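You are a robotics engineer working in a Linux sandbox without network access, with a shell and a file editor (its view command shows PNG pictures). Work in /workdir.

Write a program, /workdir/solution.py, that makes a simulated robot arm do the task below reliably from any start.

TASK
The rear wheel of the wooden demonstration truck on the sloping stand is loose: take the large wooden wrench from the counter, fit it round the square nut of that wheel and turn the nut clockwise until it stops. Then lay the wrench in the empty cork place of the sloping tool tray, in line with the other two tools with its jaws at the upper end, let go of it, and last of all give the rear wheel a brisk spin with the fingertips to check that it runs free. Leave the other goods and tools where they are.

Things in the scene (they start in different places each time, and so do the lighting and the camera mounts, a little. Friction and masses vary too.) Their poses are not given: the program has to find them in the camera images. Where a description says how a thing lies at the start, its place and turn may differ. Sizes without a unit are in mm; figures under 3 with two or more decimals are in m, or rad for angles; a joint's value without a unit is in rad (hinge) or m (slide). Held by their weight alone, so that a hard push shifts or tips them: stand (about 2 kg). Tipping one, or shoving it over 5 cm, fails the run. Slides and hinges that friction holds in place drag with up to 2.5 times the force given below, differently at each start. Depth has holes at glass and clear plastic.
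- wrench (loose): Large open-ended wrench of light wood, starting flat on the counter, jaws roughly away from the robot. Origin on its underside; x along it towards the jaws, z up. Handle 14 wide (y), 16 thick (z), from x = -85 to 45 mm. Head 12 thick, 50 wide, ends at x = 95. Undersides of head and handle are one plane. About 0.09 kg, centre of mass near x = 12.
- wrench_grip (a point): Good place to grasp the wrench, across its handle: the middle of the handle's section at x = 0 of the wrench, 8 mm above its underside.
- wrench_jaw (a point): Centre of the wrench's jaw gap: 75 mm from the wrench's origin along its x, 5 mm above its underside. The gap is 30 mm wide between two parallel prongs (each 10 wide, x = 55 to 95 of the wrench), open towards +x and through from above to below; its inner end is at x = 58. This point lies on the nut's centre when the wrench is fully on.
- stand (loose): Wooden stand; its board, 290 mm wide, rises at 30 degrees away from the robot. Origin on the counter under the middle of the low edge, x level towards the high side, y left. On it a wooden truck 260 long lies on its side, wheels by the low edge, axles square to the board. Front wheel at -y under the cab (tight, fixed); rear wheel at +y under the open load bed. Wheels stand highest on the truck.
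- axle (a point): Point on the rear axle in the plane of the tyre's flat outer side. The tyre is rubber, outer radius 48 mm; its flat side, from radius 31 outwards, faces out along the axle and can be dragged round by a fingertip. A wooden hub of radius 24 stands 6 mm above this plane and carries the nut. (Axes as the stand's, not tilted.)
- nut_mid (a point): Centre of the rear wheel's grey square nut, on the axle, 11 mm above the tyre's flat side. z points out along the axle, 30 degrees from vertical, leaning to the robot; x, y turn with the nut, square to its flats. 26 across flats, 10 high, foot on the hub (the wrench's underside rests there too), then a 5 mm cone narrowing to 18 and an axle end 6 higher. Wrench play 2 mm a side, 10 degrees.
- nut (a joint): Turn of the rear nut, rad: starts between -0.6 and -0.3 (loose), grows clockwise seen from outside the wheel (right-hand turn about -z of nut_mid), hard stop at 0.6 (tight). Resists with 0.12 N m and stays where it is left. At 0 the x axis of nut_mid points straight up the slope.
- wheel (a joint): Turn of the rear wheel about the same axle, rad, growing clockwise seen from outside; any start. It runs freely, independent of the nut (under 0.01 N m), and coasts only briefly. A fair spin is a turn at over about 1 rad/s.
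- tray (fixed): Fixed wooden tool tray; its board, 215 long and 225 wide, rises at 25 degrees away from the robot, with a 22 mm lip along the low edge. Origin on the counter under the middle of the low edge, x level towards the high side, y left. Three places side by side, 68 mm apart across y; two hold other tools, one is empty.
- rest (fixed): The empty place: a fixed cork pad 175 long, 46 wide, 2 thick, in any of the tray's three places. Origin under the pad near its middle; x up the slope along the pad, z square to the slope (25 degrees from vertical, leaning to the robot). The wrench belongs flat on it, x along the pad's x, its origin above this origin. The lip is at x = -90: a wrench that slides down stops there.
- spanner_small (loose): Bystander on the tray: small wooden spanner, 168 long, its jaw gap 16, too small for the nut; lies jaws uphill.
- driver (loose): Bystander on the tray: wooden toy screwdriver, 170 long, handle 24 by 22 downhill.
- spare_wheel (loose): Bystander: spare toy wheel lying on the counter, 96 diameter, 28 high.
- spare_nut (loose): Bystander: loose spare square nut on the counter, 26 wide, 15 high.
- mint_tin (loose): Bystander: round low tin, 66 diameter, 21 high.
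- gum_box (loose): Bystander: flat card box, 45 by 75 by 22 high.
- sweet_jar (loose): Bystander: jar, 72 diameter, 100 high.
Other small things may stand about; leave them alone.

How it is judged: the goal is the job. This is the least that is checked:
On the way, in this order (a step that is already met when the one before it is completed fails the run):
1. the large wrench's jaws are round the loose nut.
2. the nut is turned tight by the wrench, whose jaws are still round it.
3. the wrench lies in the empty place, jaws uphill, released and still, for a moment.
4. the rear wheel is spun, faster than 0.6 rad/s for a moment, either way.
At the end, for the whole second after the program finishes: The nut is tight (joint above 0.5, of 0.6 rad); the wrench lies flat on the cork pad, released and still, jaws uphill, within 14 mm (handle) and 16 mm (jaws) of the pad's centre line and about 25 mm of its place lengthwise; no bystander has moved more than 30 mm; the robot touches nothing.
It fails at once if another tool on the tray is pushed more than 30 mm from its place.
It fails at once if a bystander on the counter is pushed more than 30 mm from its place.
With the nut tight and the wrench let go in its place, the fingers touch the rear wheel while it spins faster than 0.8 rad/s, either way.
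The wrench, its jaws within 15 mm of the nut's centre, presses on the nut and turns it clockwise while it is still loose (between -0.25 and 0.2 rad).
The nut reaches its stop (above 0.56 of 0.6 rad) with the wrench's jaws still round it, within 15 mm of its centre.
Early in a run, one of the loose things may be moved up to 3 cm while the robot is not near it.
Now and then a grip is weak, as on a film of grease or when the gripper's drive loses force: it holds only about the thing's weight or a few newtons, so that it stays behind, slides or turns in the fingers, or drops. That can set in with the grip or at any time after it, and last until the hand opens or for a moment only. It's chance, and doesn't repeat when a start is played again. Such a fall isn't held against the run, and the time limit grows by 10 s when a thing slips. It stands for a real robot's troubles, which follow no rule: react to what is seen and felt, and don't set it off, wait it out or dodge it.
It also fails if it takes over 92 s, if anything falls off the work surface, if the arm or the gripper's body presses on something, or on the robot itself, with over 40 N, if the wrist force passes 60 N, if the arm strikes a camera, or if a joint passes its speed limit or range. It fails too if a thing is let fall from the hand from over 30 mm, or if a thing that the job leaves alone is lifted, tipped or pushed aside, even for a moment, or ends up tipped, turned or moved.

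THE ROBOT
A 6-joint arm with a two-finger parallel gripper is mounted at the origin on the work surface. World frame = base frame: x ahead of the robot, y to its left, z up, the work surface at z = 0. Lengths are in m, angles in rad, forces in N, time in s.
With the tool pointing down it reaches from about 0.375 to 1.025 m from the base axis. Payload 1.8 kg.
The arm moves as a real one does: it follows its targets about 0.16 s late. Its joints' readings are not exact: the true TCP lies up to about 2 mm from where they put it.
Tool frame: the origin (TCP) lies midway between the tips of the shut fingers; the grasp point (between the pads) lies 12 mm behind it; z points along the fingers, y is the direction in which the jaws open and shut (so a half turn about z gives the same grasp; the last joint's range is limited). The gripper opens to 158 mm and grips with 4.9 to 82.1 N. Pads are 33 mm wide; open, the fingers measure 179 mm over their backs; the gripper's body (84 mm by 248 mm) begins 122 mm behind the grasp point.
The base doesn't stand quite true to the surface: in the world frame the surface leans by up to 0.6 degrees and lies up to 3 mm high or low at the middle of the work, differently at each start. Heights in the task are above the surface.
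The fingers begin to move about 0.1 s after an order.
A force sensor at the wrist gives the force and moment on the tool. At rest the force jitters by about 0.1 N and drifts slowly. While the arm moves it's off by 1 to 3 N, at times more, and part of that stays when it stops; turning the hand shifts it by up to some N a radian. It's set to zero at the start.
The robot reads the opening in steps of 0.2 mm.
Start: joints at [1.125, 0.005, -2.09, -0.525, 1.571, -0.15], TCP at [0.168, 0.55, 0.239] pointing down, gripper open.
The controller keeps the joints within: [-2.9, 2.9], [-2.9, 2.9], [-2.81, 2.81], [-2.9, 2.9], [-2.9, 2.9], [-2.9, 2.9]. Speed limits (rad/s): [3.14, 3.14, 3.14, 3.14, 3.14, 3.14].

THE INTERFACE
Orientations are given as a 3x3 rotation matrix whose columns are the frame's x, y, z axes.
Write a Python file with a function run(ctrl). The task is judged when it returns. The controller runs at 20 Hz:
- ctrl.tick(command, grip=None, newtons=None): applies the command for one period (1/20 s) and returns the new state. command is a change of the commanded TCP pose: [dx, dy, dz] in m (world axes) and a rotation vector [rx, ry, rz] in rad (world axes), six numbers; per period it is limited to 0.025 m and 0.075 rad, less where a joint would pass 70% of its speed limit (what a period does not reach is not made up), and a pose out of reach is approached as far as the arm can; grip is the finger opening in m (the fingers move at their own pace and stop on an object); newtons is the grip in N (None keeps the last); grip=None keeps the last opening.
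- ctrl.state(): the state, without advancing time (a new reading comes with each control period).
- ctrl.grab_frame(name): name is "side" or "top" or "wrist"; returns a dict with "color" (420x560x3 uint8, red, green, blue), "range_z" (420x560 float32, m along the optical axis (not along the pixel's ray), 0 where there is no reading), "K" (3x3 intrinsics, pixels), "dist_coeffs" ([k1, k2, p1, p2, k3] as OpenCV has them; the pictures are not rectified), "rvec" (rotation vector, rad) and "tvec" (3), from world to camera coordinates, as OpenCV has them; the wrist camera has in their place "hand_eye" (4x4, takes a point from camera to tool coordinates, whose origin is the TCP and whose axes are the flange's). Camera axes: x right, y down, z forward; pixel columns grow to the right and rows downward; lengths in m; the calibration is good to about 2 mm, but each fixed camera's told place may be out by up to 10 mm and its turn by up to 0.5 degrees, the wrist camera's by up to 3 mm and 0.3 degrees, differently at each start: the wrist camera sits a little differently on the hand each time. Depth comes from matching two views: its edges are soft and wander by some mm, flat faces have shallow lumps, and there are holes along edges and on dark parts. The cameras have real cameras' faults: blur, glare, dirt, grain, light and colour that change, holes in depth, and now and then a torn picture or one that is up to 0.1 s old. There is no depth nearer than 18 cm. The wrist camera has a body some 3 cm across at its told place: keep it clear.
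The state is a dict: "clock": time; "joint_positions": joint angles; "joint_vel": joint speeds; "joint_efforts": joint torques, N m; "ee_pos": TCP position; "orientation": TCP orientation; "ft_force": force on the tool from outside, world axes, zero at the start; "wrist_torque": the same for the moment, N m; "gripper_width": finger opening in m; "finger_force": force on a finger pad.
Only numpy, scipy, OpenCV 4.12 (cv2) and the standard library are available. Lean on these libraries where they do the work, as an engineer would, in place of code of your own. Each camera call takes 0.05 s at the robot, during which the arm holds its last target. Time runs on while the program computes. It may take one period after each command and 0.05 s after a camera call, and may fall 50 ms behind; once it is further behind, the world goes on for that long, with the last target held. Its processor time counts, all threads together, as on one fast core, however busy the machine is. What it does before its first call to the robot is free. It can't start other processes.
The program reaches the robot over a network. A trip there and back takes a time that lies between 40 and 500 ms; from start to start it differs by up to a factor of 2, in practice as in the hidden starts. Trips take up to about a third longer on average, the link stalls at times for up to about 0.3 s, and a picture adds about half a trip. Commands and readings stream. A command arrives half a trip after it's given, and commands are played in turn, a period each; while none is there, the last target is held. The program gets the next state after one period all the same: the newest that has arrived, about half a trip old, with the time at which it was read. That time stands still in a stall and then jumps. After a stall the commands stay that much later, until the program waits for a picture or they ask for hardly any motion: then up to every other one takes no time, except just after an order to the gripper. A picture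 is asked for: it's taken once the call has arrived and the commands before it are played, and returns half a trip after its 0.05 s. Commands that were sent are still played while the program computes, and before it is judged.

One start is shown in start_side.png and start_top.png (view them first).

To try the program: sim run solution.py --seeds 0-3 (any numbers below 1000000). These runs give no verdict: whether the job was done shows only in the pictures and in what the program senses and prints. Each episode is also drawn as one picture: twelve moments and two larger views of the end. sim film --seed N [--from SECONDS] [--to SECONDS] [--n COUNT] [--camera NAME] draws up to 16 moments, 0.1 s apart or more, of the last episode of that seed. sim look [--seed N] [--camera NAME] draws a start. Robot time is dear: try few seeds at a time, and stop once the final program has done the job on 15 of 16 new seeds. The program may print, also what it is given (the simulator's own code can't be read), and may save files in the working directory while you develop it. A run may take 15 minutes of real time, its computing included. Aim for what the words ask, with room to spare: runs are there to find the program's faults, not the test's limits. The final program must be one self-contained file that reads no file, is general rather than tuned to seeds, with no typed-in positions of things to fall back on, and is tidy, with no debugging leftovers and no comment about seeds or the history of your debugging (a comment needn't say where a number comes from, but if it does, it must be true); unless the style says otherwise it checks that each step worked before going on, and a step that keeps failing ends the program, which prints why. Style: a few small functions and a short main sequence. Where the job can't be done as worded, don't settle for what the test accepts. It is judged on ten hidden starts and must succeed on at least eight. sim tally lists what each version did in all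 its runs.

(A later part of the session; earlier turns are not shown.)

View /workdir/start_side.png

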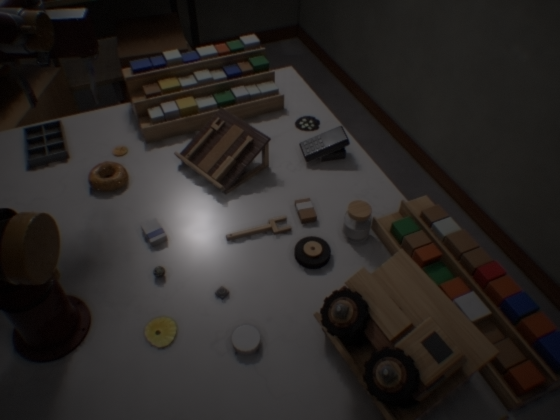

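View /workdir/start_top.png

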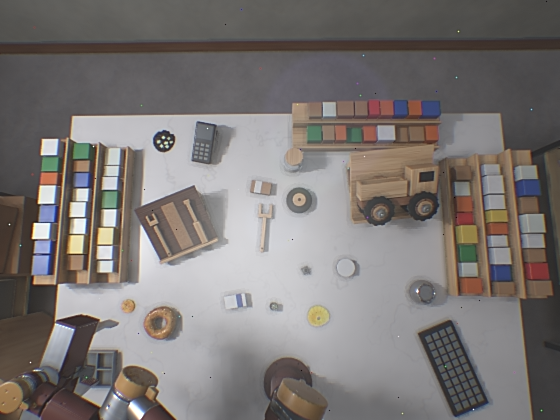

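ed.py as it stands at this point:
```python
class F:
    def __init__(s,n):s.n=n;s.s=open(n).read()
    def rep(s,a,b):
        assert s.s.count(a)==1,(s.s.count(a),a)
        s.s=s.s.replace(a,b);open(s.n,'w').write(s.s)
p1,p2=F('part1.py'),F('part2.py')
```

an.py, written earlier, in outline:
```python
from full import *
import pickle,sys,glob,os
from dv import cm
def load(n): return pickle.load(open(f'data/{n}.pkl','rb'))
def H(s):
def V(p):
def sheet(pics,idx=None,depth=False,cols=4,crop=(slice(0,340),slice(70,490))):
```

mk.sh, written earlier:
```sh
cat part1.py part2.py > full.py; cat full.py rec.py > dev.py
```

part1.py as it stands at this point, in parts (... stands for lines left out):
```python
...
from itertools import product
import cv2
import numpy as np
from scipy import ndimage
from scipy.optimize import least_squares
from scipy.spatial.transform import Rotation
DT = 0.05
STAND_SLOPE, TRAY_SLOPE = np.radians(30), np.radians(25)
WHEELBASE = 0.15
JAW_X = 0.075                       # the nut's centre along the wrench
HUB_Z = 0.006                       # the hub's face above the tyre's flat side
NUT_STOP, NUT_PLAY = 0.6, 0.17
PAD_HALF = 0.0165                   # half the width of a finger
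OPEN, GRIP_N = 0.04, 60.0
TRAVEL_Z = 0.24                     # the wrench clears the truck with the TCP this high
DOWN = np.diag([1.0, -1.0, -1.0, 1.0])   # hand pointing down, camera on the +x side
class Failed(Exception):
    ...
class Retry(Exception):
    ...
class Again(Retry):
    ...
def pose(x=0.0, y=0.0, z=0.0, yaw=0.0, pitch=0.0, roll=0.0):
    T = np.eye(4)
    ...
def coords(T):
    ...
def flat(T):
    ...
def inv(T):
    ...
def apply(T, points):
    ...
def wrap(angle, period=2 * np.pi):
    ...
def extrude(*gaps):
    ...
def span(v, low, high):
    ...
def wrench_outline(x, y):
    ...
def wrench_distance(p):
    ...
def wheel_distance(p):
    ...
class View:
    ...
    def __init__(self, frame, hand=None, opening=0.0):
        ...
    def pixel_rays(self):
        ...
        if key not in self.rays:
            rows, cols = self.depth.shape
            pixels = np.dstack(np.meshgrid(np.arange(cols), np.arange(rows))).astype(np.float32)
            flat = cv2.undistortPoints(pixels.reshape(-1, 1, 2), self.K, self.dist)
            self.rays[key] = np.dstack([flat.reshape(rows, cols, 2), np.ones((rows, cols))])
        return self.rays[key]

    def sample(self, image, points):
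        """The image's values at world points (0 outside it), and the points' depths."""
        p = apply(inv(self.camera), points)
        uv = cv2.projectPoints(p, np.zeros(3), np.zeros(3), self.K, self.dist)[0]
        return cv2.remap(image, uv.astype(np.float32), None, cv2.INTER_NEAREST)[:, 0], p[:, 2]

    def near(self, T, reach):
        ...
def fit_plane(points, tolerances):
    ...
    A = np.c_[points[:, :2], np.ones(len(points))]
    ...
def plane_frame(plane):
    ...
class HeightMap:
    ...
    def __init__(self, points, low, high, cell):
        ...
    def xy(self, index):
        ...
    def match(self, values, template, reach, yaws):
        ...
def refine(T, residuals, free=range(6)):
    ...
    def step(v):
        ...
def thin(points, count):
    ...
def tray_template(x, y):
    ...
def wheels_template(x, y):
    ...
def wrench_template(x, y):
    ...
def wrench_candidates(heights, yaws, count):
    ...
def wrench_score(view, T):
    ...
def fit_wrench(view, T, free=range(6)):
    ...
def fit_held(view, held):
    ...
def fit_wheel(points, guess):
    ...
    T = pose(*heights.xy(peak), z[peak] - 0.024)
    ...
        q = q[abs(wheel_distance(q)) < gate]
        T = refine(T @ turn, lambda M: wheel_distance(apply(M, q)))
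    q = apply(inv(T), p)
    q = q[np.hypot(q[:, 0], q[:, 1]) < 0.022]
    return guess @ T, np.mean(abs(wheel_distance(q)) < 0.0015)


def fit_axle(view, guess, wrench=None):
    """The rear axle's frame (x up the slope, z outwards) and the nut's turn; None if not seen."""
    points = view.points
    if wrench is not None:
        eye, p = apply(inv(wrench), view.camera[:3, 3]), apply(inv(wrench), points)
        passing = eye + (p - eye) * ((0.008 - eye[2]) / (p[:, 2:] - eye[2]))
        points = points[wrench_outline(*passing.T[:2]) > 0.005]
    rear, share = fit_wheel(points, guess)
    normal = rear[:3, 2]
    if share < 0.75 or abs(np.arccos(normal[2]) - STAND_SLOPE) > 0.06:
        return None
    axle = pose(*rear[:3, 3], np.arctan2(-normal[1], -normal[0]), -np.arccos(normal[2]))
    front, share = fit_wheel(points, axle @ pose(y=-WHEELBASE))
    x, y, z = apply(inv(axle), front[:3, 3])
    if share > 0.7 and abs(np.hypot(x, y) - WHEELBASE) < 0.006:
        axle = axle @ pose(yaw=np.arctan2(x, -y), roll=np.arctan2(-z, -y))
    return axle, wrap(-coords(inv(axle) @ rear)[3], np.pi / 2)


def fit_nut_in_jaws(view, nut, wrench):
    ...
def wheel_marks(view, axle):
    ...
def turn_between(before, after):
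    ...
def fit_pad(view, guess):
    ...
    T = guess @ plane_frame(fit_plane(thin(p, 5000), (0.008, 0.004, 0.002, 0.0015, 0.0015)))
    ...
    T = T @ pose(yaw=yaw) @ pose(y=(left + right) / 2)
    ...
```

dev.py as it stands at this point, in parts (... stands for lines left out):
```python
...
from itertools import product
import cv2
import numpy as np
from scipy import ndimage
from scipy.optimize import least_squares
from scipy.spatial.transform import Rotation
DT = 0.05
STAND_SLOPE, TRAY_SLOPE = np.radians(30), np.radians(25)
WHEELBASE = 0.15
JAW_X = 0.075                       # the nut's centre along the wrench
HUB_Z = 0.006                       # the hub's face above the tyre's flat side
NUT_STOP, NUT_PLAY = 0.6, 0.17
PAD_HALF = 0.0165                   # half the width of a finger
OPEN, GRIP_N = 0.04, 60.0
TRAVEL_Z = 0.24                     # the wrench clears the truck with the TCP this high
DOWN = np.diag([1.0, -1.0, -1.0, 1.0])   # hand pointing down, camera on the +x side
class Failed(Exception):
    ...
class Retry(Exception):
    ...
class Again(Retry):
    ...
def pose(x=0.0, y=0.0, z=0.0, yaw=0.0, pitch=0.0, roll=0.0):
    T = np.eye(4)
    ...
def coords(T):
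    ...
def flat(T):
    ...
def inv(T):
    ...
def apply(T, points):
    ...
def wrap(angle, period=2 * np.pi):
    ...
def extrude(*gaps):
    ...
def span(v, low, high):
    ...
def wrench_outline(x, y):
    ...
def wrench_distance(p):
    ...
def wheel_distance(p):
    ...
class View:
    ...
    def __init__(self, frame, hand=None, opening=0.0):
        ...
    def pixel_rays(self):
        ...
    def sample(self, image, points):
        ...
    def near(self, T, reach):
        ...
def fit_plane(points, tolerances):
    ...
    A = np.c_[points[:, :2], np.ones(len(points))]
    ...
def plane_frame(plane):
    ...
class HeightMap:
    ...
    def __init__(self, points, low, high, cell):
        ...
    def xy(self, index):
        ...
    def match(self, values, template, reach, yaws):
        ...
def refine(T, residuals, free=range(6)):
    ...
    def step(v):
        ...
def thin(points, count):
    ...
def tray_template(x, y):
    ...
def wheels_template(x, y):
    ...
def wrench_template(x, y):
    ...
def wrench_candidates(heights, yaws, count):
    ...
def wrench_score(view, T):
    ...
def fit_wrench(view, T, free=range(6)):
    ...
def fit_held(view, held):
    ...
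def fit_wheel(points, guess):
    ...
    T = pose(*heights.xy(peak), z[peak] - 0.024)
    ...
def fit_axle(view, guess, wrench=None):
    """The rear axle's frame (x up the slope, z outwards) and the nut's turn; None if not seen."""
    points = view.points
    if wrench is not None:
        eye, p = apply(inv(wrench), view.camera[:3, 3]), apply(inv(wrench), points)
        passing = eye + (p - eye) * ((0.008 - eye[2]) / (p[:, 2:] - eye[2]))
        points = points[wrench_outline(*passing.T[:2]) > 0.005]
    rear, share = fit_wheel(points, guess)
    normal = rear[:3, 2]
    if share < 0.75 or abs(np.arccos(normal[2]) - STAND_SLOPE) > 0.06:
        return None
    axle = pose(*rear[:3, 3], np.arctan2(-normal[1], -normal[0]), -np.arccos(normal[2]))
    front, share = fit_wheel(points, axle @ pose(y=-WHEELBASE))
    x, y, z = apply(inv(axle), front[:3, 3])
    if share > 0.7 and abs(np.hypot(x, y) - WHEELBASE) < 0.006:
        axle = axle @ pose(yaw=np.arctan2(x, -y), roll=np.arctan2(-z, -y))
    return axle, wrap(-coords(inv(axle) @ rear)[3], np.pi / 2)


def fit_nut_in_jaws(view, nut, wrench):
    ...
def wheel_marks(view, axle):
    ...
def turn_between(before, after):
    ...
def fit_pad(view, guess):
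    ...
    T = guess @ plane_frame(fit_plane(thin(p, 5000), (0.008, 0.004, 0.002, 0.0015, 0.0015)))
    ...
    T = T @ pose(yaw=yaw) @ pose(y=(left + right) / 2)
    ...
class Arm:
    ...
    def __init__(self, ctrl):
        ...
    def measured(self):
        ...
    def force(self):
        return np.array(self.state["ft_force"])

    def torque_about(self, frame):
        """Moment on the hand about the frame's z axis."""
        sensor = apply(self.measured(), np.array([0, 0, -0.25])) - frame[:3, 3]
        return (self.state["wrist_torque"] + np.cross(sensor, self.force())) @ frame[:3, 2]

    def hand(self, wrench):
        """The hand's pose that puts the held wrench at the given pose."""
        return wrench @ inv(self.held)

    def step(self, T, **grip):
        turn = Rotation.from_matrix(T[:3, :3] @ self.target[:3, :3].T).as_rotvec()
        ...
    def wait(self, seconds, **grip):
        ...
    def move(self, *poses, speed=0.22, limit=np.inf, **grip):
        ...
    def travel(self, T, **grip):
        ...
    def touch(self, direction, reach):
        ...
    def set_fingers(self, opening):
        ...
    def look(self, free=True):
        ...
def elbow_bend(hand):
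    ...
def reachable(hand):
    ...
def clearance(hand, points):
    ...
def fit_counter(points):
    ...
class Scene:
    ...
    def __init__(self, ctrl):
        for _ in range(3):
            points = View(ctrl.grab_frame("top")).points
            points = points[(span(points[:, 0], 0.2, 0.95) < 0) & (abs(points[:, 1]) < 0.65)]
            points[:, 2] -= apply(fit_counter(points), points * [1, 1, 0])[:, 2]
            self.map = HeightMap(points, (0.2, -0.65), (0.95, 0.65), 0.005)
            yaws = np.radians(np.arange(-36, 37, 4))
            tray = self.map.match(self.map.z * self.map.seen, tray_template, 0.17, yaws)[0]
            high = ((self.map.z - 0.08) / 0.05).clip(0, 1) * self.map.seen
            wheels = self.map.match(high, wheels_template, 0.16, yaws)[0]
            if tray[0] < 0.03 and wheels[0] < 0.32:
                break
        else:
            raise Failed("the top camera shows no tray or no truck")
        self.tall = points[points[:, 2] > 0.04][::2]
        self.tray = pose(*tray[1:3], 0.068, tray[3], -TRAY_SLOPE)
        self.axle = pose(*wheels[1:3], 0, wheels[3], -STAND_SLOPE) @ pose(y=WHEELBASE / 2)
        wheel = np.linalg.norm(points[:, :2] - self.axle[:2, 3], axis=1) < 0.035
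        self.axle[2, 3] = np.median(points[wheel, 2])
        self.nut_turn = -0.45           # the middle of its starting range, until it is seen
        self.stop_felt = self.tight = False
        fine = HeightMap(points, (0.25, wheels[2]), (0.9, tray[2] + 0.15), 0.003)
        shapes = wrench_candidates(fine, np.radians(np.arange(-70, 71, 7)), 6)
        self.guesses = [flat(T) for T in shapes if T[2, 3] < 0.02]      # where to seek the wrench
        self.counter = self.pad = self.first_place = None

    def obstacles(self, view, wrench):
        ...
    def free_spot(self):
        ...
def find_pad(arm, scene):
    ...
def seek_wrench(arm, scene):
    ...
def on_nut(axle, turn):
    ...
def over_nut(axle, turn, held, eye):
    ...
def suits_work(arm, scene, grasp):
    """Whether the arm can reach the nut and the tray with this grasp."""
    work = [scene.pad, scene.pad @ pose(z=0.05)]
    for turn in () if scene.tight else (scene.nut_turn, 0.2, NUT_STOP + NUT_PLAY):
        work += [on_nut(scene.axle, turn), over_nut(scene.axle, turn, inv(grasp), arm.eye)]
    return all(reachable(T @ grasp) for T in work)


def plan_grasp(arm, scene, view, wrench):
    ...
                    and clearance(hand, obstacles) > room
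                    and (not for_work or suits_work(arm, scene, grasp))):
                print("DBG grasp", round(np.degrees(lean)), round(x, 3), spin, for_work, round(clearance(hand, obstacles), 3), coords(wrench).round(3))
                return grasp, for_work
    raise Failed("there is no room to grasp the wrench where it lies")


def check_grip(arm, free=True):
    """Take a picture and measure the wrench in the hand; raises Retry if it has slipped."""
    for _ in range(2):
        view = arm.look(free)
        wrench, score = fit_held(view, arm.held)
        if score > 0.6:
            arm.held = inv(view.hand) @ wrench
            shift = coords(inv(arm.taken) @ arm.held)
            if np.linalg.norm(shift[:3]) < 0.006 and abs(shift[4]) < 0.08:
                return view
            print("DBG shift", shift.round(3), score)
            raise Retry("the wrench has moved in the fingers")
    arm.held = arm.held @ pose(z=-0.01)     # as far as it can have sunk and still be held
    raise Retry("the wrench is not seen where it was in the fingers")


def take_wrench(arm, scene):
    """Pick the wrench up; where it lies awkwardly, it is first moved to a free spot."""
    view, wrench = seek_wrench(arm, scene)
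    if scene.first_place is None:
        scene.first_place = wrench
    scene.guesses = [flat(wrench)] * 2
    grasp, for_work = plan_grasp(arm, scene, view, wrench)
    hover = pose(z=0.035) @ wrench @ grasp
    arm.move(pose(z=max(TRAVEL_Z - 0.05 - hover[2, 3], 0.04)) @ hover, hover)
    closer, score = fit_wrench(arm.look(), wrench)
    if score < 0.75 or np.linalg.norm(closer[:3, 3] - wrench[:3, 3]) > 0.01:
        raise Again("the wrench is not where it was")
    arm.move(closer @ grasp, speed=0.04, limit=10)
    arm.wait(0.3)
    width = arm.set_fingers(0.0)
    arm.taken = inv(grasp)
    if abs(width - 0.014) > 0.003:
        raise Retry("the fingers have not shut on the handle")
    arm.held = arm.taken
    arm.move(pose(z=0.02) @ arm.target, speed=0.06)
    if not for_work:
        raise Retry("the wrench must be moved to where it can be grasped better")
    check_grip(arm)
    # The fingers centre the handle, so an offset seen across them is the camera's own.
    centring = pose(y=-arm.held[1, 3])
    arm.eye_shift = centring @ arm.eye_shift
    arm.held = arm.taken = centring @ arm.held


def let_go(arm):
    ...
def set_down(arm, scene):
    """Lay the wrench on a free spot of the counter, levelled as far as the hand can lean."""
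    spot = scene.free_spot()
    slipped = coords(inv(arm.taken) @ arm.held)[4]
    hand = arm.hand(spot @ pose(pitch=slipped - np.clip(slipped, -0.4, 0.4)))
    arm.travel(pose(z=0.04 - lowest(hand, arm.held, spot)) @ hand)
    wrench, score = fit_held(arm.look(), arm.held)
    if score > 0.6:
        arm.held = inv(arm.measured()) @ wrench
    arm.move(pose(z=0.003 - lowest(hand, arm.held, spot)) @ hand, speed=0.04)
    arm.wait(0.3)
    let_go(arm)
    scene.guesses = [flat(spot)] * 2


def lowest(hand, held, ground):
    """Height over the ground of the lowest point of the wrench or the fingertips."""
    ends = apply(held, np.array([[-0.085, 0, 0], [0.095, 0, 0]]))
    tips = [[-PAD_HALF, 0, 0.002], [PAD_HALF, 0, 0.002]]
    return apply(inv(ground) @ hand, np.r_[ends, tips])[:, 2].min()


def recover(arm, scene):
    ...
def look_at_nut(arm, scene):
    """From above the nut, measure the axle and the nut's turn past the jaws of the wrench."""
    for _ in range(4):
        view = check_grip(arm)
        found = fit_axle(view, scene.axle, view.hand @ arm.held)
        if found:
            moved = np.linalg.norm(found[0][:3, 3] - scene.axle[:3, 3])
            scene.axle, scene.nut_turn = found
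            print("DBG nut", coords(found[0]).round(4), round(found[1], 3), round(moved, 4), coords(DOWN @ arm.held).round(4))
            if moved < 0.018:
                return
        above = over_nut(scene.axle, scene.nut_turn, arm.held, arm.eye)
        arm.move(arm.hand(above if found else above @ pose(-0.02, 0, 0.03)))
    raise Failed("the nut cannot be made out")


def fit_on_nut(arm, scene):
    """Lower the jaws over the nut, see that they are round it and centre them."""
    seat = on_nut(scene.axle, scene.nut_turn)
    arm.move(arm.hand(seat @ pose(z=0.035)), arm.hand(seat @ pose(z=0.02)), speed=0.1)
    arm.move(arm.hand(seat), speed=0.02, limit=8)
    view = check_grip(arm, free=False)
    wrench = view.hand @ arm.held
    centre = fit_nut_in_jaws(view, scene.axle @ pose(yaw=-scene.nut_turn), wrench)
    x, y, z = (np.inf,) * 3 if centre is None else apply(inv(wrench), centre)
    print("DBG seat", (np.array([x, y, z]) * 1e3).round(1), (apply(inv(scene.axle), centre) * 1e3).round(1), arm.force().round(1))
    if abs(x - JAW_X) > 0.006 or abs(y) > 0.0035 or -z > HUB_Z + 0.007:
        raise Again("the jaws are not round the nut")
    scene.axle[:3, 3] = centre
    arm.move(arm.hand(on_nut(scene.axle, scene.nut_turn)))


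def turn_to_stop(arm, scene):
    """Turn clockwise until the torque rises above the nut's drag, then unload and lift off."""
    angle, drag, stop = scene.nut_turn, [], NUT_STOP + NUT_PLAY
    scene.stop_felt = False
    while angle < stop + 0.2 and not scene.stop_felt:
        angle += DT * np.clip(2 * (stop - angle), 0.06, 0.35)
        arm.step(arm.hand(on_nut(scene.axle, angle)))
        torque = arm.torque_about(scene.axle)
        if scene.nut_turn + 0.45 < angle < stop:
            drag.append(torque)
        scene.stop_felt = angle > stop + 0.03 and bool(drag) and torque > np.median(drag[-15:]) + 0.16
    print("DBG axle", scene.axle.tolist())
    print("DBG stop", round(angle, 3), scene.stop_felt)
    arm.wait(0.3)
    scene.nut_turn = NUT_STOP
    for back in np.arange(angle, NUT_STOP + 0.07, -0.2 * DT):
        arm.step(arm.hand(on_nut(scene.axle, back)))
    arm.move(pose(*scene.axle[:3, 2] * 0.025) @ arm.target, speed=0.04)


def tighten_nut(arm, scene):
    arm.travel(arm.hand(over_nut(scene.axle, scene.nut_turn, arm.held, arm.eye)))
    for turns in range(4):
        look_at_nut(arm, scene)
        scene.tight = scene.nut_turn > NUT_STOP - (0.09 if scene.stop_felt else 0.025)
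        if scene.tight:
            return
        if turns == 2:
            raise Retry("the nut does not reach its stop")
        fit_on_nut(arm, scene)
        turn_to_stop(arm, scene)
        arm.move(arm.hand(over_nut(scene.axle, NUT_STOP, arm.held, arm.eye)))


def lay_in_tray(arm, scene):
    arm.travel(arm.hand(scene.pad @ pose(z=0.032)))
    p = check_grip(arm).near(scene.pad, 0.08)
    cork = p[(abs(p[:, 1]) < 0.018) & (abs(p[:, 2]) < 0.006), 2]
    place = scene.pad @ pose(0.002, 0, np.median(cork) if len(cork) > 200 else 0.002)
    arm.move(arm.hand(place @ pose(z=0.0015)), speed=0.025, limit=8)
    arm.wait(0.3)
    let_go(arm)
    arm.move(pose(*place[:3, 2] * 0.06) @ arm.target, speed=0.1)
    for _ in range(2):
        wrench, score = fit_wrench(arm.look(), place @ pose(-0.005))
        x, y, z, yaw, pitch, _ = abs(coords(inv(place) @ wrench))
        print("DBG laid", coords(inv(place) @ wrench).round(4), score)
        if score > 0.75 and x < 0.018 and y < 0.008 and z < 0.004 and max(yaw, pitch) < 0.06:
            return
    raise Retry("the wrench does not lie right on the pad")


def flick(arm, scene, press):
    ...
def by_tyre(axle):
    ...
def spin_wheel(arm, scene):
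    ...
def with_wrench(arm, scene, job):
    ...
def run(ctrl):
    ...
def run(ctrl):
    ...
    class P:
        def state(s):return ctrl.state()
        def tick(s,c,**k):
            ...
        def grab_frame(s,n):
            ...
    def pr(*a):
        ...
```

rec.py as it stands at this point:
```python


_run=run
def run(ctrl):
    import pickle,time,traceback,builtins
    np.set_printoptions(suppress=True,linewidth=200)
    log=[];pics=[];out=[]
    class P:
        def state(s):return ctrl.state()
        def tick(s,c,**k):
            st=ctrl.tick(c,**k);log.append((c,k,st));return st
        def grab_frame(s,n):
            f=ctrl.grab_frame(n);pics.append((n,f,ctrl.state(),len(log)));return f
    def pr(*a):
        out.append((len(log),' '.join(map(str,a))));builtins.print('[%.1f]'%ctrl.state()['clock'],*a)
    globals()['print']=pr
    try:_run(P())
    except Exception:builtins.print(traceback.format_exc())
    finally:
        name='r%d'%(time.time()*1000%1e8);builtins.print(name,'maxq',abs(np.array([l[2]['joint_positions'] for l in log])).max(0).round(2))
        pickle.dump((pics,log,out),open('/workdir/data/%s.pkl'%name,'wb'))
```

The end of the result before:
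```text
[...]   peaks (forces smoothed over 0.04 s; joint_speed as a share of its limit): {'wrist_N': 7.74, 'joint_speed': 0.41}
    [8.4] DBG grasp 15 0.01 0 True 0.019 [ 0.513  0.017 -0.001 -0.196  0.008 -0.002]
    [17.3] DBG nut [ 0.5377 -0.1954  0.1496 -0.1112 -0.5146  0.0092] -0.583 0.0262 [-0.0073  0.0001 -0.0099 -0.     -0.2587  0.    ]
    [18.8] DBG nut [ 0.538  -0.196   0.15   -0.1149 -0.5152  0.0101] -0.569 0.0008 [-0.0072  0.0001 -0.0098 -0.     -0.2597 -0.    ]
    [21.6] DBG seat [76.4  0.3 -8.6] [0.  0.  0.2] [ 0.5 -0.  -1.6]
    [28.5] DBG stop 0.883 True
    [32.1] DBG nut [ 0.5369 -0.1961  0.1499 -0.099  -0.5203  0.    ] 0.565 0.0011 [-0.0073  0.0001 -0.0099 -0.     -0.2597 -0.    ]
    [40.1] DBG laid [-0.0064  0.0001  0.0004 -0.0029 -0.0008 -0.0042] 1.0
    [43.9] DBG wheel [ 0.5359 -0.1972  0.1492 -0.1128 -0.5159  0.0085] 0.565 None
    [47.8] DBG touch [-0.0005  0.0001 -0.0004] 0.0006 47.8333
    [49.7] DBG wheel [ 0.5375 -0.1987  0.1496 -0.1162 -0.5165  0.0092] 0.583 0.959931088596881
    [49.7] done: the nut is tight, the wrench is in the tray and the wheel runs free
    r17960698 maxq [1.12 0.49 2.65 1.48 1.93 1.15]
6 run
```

```bash
cd /workdir; python3 - <<'E'
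from ed import *
p1.rep('''    def sample(self, image, points):''','''    def sample(self, image, points, method=cv2.INTER_NEAREST):''')
p1.rep("None, cv2.INTER_NEAREST)[:, 0]","None, method)[:, 0]")
p1.rep('def fit_axle(','''def sharpen_nut(view, nut):
    """Turn the nut's pose to where its flats best follow the edges between grey and wood."""
    color = cv2.GaussianBlur(view.color.astype(np.float32), (0, 0), 0.7)
    greyness = (color[..., 2] - color[..., 0]) / (color[..., 2] + color[..., 0] + 20)
    turns = np.arange(-0.2, 0.201, 0.01)
    turn, out, along = np.meshgrid(turns, np.arange(0.009, 0.0171, 0.0005),
                                   np.linspace(-0.011, 0.011, 15), indexing="ij")
    x, y = out * np.cos(turn) - along * np.sin(turn), out * np.sin(turn) + along * np.cos(turn)
    contrast = np.zeros(len(turns))
    for side in range(4):
        T = nut @ pose(yaw=side * np.pi / 2)
        facing = apply(inv(T), view.camera[:3, 3])[0] > 0.013     # then its foot is the outline
        points = np.c_[x.ravel(), y.ravel(), np.full(x.size, HUB_Z if facing else 0.016)]
        profile = view.sample(greyness, apply(T, points), cv2.INTER_LINEAR)[0].reshape(x.shape).mean(2)
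        contrast += (profile[:, :-2] - profile[:, 2:]).max(1).clip(0) ** 2
    weight = (contrast - 0.85 * contrast.max()).clip(0)
    if contrast.min() >= 0.8 * contrast.max():
        return nut
    return nut @ pose(yaw=np.average(turns, weights=weight))


def fit_axle(''')
E
sh mk.sh; cat > t4.py <<'E'
from an import *
import time
for fn in sorted(glob.glob('data/r*.pkl')):
    pics,log,out=pickle.load(open(fn,'rb'));row=[]
    for i,o in out:
        if o.startswith(('DBG nut','DBG wheel')):
            p=[p for p in pics if p[3]<=i][-1];v=V(p);c=[float(x) for x in o[o.index('[')+1:o.index(']')].split()]
            if c[4]<-.6:continue
            W=None
            if 'nut' in o:
                h=[float(x) for x in o[o.rindex('[')+1:o.rindex(']')].split()];W=fit_wrench(v,v.hand@DOWN@pose(*h),(0,1,2,4))[0]
            r=fit_axle(v,pose(*c),W)
            if not r:row.append('fail');continue
            t=time.process_time();N=sharpen_nut(v,r[0]@pose(yaw=-r[1]));t=time.process_time()-t
            row.append('%s %.3f>%.3f'%(o[4],r[1],-coords(inv(r[0])@N)[3]))
    print(fn[5:-4],' | '.join(row),round(t,3))
E
python3 t4.py
python3 -c "
from an import *
for n in ('r17960698','r17911818','r17956805'):
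  pics,log,out=load(n);A=np.array(eval([o for _,o in out if 'axle' in o][0][9:]));i=[i for i,o in out if 'axle' in o][0]
  r=[]
  for c,k,s in log[i-70:i+14:3]:
    T=H(s);r.append('%.2f:%.2f'%(-coords(inv(A)@T@DOWN)[3],(s['wrist_torque']+np.cross(apply(T,np.array([0,0,-.25]))-A[:3,3],s['ft_force']))@A[:3,2]))
  print(' '.join(r))
"
```

```text
r17384557 n -0.355>-0.371 | n -0.373>-0.373 | n -0.363>-0.376 | n 0.562>0.573 0.045
r17557701 n -0.424>-0.365 | n 0.619>0.595 | w 0.608>0.563 0.044
r17826497 n -0.407>-0.386 | n 0.585>0.596 | w 0.600>0.601 | w 0.576>0.596 0.032
r17827135 n -0.460>-0.486 | n 0.628>0.616 | w 0.609>0.568 | w 0.583>0.575 0.033
r17828815 n -0.567>-0.585 | n -0.540>-0.597 | n 0.656>0.592 | w 0.602>0.609 0.033
r17911818 n -0.273>-0.325 | n 0.687>0.629 | w 0.586>0.605 | w 0.579>0.600 0.033
r17915271 n -0.449>-0.482 | n 0.555>0.589 | w 0.583>0.632 | w 0.602>0.636 0.032
r17915703 n -0.557>-0.524 | n -0.507>-0.525 | n 0.555>0.586 | w 0.599>0.590 | w 0.631>0.570 0.033
r17916829 n -0.314>-0.332 | n -0.332>-0.330 | n 0.542>0.636 | w 0.609>0.596 | w 0.628>0.596 0.045
r17956805 n -0.388>-0.422 | n 0.622>0.592 | w 0.623>0.608 | w 0.625>0.596 0.046
r17960698 n -0.578>-0.569 | n -0.555>-0.572 | n 0.638>0.600 | w 0.567>0.594 | w 0.559>0.564 0.033
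0.39:0.38 0.44:0.38 0.48:0.40 0.54:0.39 0.59:0.40 0.64:0.43 0.68:0.44 0.70:0.40 0.72:0.44 0.74:0.42 0.74:0.44 0.75:0.42 0.76:0.45 0.77:0.44 0.78:0.43 0.79:0.45 0.80:0.44 0.80:0.46 0.81:0.46 0.82:0.46 0.82:0.46 0.84:0.50 0.84:0.56 0.85:0.60 0.86:0.67 0.87:0.68 0.88:0.66 0.88:0.73
0.69:0.48 0.72:0.47 0.73:0.50 0.74:0.48 0.75:0.48 0.76:0.51 0.77:0.48 0.78:0.50 0.79:0.49 0.79:0.48 0.80:0.49 0.81:0.49 0.82:0.52 0.83:0.50 0.84:0.49 0.85:0.50 0.86:0.51 0.87:0.50 0.87:0.49 0.88:0.54 0.89:0.57 0.90:0.61 0.91:0.58 0.92:0.68 0.93:0.63 0.94:0.69 0.94:0.58 0.94:0.56
0.48:0.41 0.55:0.42 0.60:0.44 0.64:0.46 0.67:0.44 0.70:0.47 0.72:0.47 0.73:0.44 0.74:0.44 0.75:0.45 0.76:0.45 0.77:0.45 0.78:0.45 0.79:0.46 0.80:0.47 0.81:0.45 0.82:0.46 0.83:0.47 0.83:0.48 0.84:0.49 0.85:0.48 0.86:0.51 0.87:0.61 0.88:0.62 0.89:0.70 0.90:0.71 0.90:0.76 0.91:0.64
```

```bash
cd /workdir; python3 - <<'E'
from ed import *
p1.rep("wrap(-coords(inv(axle) @ rear)[3], np.pi / 2)","wrap(-coords(inv(axle) @ sharpen_nut(view, rear))[3], np.pi / 2)")
p1.rep('''    weight = (contrast - 0.85 * contrast.max()).clip(0)
    if contrast.min() >= 0.8 * contrast.max():
        return nut
    return nut @ pose(yaw=np.average(turns, weights=weight))''','''    if contrast.min() >= 0.8 * contrast.max():
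        return nut
    return nut @ pose(yaw=np.average(turns, weights=(contrast - 0.85 * contrast.max()).clip(0)))''')
p2.rep("0.2, NUT_STOP + NUT_PLAY):","0.2, NUT_STOP + NUT_PLAY + 0.1):")
p2.rep('''    def hand(self, wrench):''','''    def grips_firmly(self):
        return self.state["finger_force"] > 0.4 * GRIP_N and self.state["gripper_width"] < 0.0155

    def hand(self, wrench):''')
p2.rep('''def check_grip(arm, free=True):
    """Take a picture and measure the wrench in the hand; raises Retry if it has slipped."""
''','''def check_grip(arm, free=True, only_carried=False):
    """Take a picture and measure the wrench in the hand; raises Retry if the grip won't do.

    A wrench that is only carried may sit more loosely than one that is to turn the nut."""
    slide, pitch = (0.02, 0.25) if only_carried else (0.006, 0.08)
''')
p2.rep('''            if np.linalg.norm(shift[:3]) < 0.006 and abs(shift[4]) < 0.08:
                return view
            print("DBG shift", shift.round(3), score)
            raise Retry("the wrench has moved in the fingers")
''','''            if np.linalg.norm(shift[:3]) > slide or abs(shift[4]) > pitch:
                print("DBG shift", shift.round(3), score)
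                raise Retry("the wrench has moved in the fingers")
            if not (only_carried or arm.grips_firmly()):
                raise Retry("the grip has gone weak")
            return view
''')
p2.rep('''    arm.held = arm.taken
    arm.move(pose(z=0.02)''','''    arm.held, scene.taken_from = arm.taken, closer if for_work else None
    arm.move(pose(z=0.02)''')
p2.rep("self.counter = self.pad = self.first_place = None","self.counter = self.pad = self.first_place = self.taken_from = None")
p2.rep('''    """Lay the wrench on a free spot of the counter, levelled as far as the hand can lean."""
    spot = scene.free_spot()
''','''    """Put the wrench back if it has only just been lifted, else on a free spot of the counter."""
    spot, go = scene.taken_from, arm.move
    if spot is None or np.linalg.norm((arm.target @ arm.taken - spot)[:3, 3]) > 0.03:
        spot, go = scene.free_spot(), arm.travel
''')
p2.rep("    arm.travel(pose(z=0.04 - lowest","    go(pose(z=0.03 - lowest")
p2.rep('''        view = check_grip(arm)
        found''','''        view = check_grip(arm, only_carried=scene.stop_felt)
        found''')
p2.rep('''    angle, drag, stop = scene.nut_turn, [], NUT_STOP + NUT_PLAY
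    scene.stop_felt = False
    while angle < stop + 0.2 and not scene.stop_felt:''','''    angle, drag, stop = scene.nut_turn, [], NUT_STOP + NUT_PLAY
    scene.stop_felt = False
    while angle < stop + 0.25 and not scene.stop_felt and arm.grips_firmly():''')
p2.rep("2 * (stop - angle), 0.06","2 * (stop + 0.02 - angle), 0.06")
p2.rep('''then unload and lift off."""''','''then take the load off."""''')
p2.rep('''    scene.nut_turn = NUT_STOP
    for back in np.arange(angle, NUT_STOP + 0.07, -0.2 * DT):
        arm.step(arm.hand(on_nut(scene.axle, back)))
    arm.move(pose(*scene.axle[:3, 2] * 0.025) @ arm.target, speed=0.04)
''','''    scene.nut_turn = np.clip(angle - NUT_PLAY, scene.nut_turn, NUT_STOP)
    for back in np.arange(angle, scene.nut_turn + 0.07, -0.2 * DT):
        arm.step(arm.hand(on_nut(scene.axle, back)))
''')
p2.rep('''    for turns in range(4):''','''    for turns in range(3):''')
p2.rep('''        fit_on_nut(arm, scene)
        turn_to_stop(arm, scene)
        arm.move(arm.hand(over_nut(scene.axle, NUT_STOP, arm.held, arm.eye)))
''','''        try:
            fit_on_nut(arm, scene)
            turn_to_stop(arm, scene)
        finally:
            arm.move(pose(*scene.axle[:3, 2] * 0.025) @ arm.target, speed=0.04)
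        arm.move(arm.hand(over_nut(scene.axle, scene.nut_turn, arm.held, arm.eye)))
''')
p2.rep("p = check_grip(arm).near","p = check_grip(arm, only_carried=True).near")
p2.rep('''    arm.move(arm.hand(place @ pose(z=0.0015)), speed=0.025, limit=8)
''','''    hand = arm.hand(place)
    gap = 0.0015 - lowest(hand, arm.held, place)
    arm.move(pose(*place[:3, 2] * gap) @ hand, speed=0.025, limit=8)
''')
p2.rep("tips = [[-PAD_HALF, 0, 0.002], [PAD_HALF, 0, 0.002]]","tips = [[-PAD_HALF, 0, 0.001], [PAD_HALF, 0, 0.001]]")
s=open('rec.py').read()
s=s.replace('''            st=ctrl.tick(c,**k)''','''            if FAULT:
                hit=[i for i,o in out if o.startswith(FAULT[0])]
                if hit:
                    d=len(log)-hit[0]-FAULT[1]
                    if d==0:builtins.print('INJECT',ctrl.state()['clock'],ctrl.state()['ee_pos'].round(3));k={'grip':0.022} if FAULT[2]=='drop' else {'newtons':4.9}
                    if FAULT[2]=='drop' and d==FAULT[3] and 'grip' not in k:k={'grip':0.}
            st=ctrl.tick(c,**k)''').replace('_run=run','FAULT=None\n_run=run')
open('rec.py','w').write(s)
E
sh mk.sh
cat > inj.sh <<'E'
# name seed fault
sed "s/^FAULT=None/FAULT=$3/" dev.py > dev_$1.py; sim run dev_$1.py --seeds $2 | grep -v -e 'DBG axle' -e printed > out_$1.txt
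E
sh inj.sh a 11 "('DBG grasp',135,'drop',6)"; sh inj.sh b 12 "('DBG seat',40,'drop',6)";  sh inj.sh c 13 "('DBG stop',115,'drop',6)"; sh inj.sh d 14 "('DBG seat',30,'weak')"; cat out_[abcd].txt
```

```text
seed 11: ran (89.1 s, 1.48 s of it while the program computed)
  peaks (forces smoothed over 0.04 s; joint_speed as a share of its limit): {'wrist_N': 8.27, 'joint_speed': 0.46}
    [7.0] DBG grasp 15 0.01 0 True 0.052 [ 0.468 -0.075 -0.005  0.089 -0.007 -0.012]
    INJECT 14.3 [ 0.376 -0.272  0.242]
    [15.0] the wrench has slipped out of the fingers
    [17.7] DBG grasp -10 -0.01 0 False 0.014 [ 0.34  -0.346 -0.004  0.454 -0.002  0.015]
    [22.0] the wrench must be moved to where it can be grasped better
    [29.8] DBG grasp 15 0.01 0 True 0.018 [ 0.469 -0.101 -0.005  0.004 -0.003  0.015]
    [35.1] the grip has gone weak
    [40.7] DBG grasp 15 0.01 0 True 0.02 [ 0.47  -0.101 -0.004  0.006 -0.003 -0.002]
    [45.2] the wrench has slipped out of the fingers
    [48.4] DBG grasp 15 0.01 0 True 0.021 [ 0.469 -0.101 -0.005  0.014 -0.006 -0.007]
    [57.1] DBG nut [ 0.4691 -0.2974  0.1471 -0.1514 -0.5301 -0.0046] -0.473 0.0132 [-0.0077  0.0002 -0.0104  0.     -0.2597 -0.    ]
    [60.0] DBG seat [76.6  1.4 -8.6] [0.1 0.6 0.3] [-1.3  0.1 -2. ]
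    [66.9] DBG stop 0.919 True
    [70.6] DBG nut [ 0.4699 -0.298   0.1468 -0.1919 -0.5234 -0.    ] 0.565 0.0016 [-0.0077  0.0001 -0.0101 -0.     -0.2554 -0.    ]
    [78.0] DBG laid [-0.0062 -0.0005 -0.0001 -0.0061 -0.0008 -0.0031] 1.0
    [81.6] DBG wheel [ 0.4693 -0.2992  0.1471 -0.1743 -0.5267 -0.0052] 0.574 None
    [85.8] DBG touch [-0.0006 -0.0002  0.0007] -0.0004 85.8333
    [87.7] DBG wheel [ 0.4709 -0.3001  0.1471 -0.1763 -0.5269 -0.0057] 0.579 0.9424777960769379
    [87.7] done: the nut is tight, the wrench is in the tray and the wheel runs free
    r18120571 maxq [1.12 0.52 2.66 1.76 1.97 1.57]
seed 11 drawn, picture: /workdir/pics/film_26_11.png
1 run
seed 12: ran (56.27 s, 1.12 s of it while the program computed)
  peaks (forces smoothed over 0.04 s; joint_speed as a share of its limit): {'wrist_N': 6.77, 'joint_speed': 0.42}
    [6.7] DBG grasp 15 0.01 0 True 0.015 [ 0.622  0.083  0.002 -0.509 -0.009 -0.002]
    [15.7] DBG nut [ 0.5908 -0.1354  0.1543 -0.1022 -0.5285  0.0015] -0.447 0.0092 [-0.0071  0.0004 -0.0104  0.     -0.2625 -0.    ]
    [18.5] DBG seat [76.7 -1.1 -8.5] [ 0.7 -0.2  0.5] [-0.3 -0.  -1.9]
    INJECT 20.4833 [ 0.526 -0.128  0.137]
    [20.8] DBG stop 0.236 False
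    [23.7] DBG nut [ 0.5895 -0.1362  0.1549 -0.1146 -0.5261  0.0011] -0.06 0.0018 [-0.0067  0.0008 -0.0111  0.     -0.2741 -0.    ]
    [26.5] DBG seat [76.5 -0.4 -9. ] [ 0.1 -0.1  0. ] [-0.1  0.2 -1.9]
    [32.2] DBG stop 0.912 True
    [35.9] DBG nut [ 0.5875 -0.1377  0.1545 -0.1091 -0.5265 -0.    ] 0.613 0.0025 [-0.0068  0.0009 -0.0113 -0.     -0.2763 -0.    ]
    [43.9] DBG laid [-0.0063 -0.0004  0.0004  0.0079 -0.0044 -0.0051] 1.0
    [48.0] DBG wheel [ 0.5876 -0.1373  0.154  -0.1123 -0.5324  0.0001] 0.611 None
    [53.0] DBG touch [ 0.0007 -0.0001  0.0014] -0.0016 52.9917
    [54.9] DBG wheel [ 0.5895 -0.1381  0.1544 -0.1151 -0.5355  0.0002] 0.613 1.0821041362364845
    [54.9] done: the nut is tight, the wrench is in the tray and the wheel runs free
    r18171573 maxq [1.12 0.56 2.6  1.43 1.9  0.85]
seed 12 drawn, picture: /workdir/pics/film_27_12.png
1 run
seed 13: ran (60.08 s, 1.12 s of it while the program computed)
  peaks (forces smoothed over 0.04 s; joint_speed as a share of its limit): {'wrist_N': 6.42, 'joint_speed': 0.41}
    [8.7] DBG grasp 15 0.01 0 True 0.017 [ 0.473 -0.041 -0.001 -0.071  0.005  0.006]
    [17.1] DBG nut [ 0.5887 -0.2381  0.1504 -0.0811 -0.5221  0.0058] -0.323 0.0255 [-0.008   0.0003 -0.0101 -0.     -0.258   0.    ]
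    [18.7] DBG nut [ 0.5887 -0.2381  0.1506 -0.0806 -0.5244  0.0041] -0.294 0.0002 [-0.008   0.0002 -0.0101 -0.     -0.2569  0.    ]
    [21.4] DBG seat [75.7 -0.2 -8.6] [-0.2 -0.3  0.3] [ 0.5  0.8 -1.6]
    [27.1] DBG stop 0.875 True
    [30.6] DBG nut [ 0.5874 -0.2391  0.1503 -0.0801 -0.5199 -0.    ] 0.593 0.0012 [-0.0077  0.     -0.0102 -0.     -0.2599  0.    ]
    INJECT 33.2333 [0.482 0.314 0.24 ]
    [33.9] the wrench has slipped out of the fingers
    [36.8] DBG grasp 15 0.01 0 True 0.033 [ 0.485  0.385  0.064  0.174 -0.431 -0.044]
    [48.3] DBG laid [-0.0074 -0.0004  0.      0.0021 -0.0013 -0.0031] 1.0
    [52.6] DBG wheel [ 0.5871 -0.2388  0.1496 -0.081  -0.5199  0.0019] 0.598 None
    [56.8] DBG touch [-0.0001  0.0001  0.    ] -0.0 56.8167
    [58.7] DBG wheel [ 0.589  -0.2401  0.15   -0.0837 -0.5224  0.0025] 0.573 0.959931088596881
    [58.7] done: the nut is tight, the wrench is in the tray and the wheel runs free
    r18220077 maxq [1.12 0.41 2.54 1.35 1.93 1.03]
seed 13 drawn, picture: /workdir/pics/film_28_13.png
1 run
seed 14: ran (68.57 s, 1.32 s of it while the program computed)
  peaks (forces smoothed over 0.04 s; joint_speed as a share of its limit): {'wrist_N': 5.21, 'joint_speed': 0.39}
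    [6.3] DBG grasp 15 0.01 0 True 0.047 [ 0.456  0.035 -0.002  0.218 -0.006  0.006]
    [15.0] DBG nut [ 0.5393 -0.1762  0.1512  0.103  -0.5295  0.0015] -0.3 0.0172 [-0.0075  0.0004 -0.0099 -0.     -0.2558  0.    ]
    [17.8] DBG seat [76.1 -0.1 -8.6] [-0.  -0.2  0.3] [-0.1 -0.3 -2.2]
    INJECT 19.2917 [ 0.474 -0.183  0.132]
    [19.4] DBG stop 0.155 False
    [22.3] the grip has gone weak
    [29.7] DBG grasp 15 0.01 0 True 0.05 [ 0.435  0.05  -0.002  0.    -0.007  0.004]
    [38.2] DBG nut [ 0.5396 -0.1742  0.1509  0.0923 -0.5285  0.0021] -0.079 0.0023 [-0.0077  0.0003 -0.0099 -0.     -0.2572 -0.    ]
    [41.0] DBG seat [75.9 -0.9 -8.5] [-0.1 -0.6  0.4] [ 0.  -0.2 -2.2]
    [45.9] DBG stop 0.867 True
    [49.3] DBG nut [ 0.5381 -0.1757  0.1514  0.0954 -0.5321  0.    ] 0.606 0.0016 [-0.0075  0.0005 -0.0102 -0.     -0.2603  0.    ]
    [57.0] DBG laid [-0.0065 -0.0005 -0.0002  0.0053 -0.0039  0.0032] 1.0
    [60.9] DBG wheel [ 0.5376 -0.1766  0.1507  0.0997 -0.5298  0.0007] 0.595 None
    [65.4] DBG touch [ 0.     -0.0001  0.001 ] -0.0009 65.375
    [67.2] DBG wheel [ 0.5392 -0.1773  0.1509  0.0991 -0.53    0.0003] 0.591 1.0297442586766543
    [67.2] done: the nut is tight, the wrench is in the tray and the wheel runs free
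    r18278153 maxq [1.12 0.46 2.64 1.39 1.96 1.27]
seed 14 drawn, picture: /workdir/pics/film_29_14.png
1 run
```

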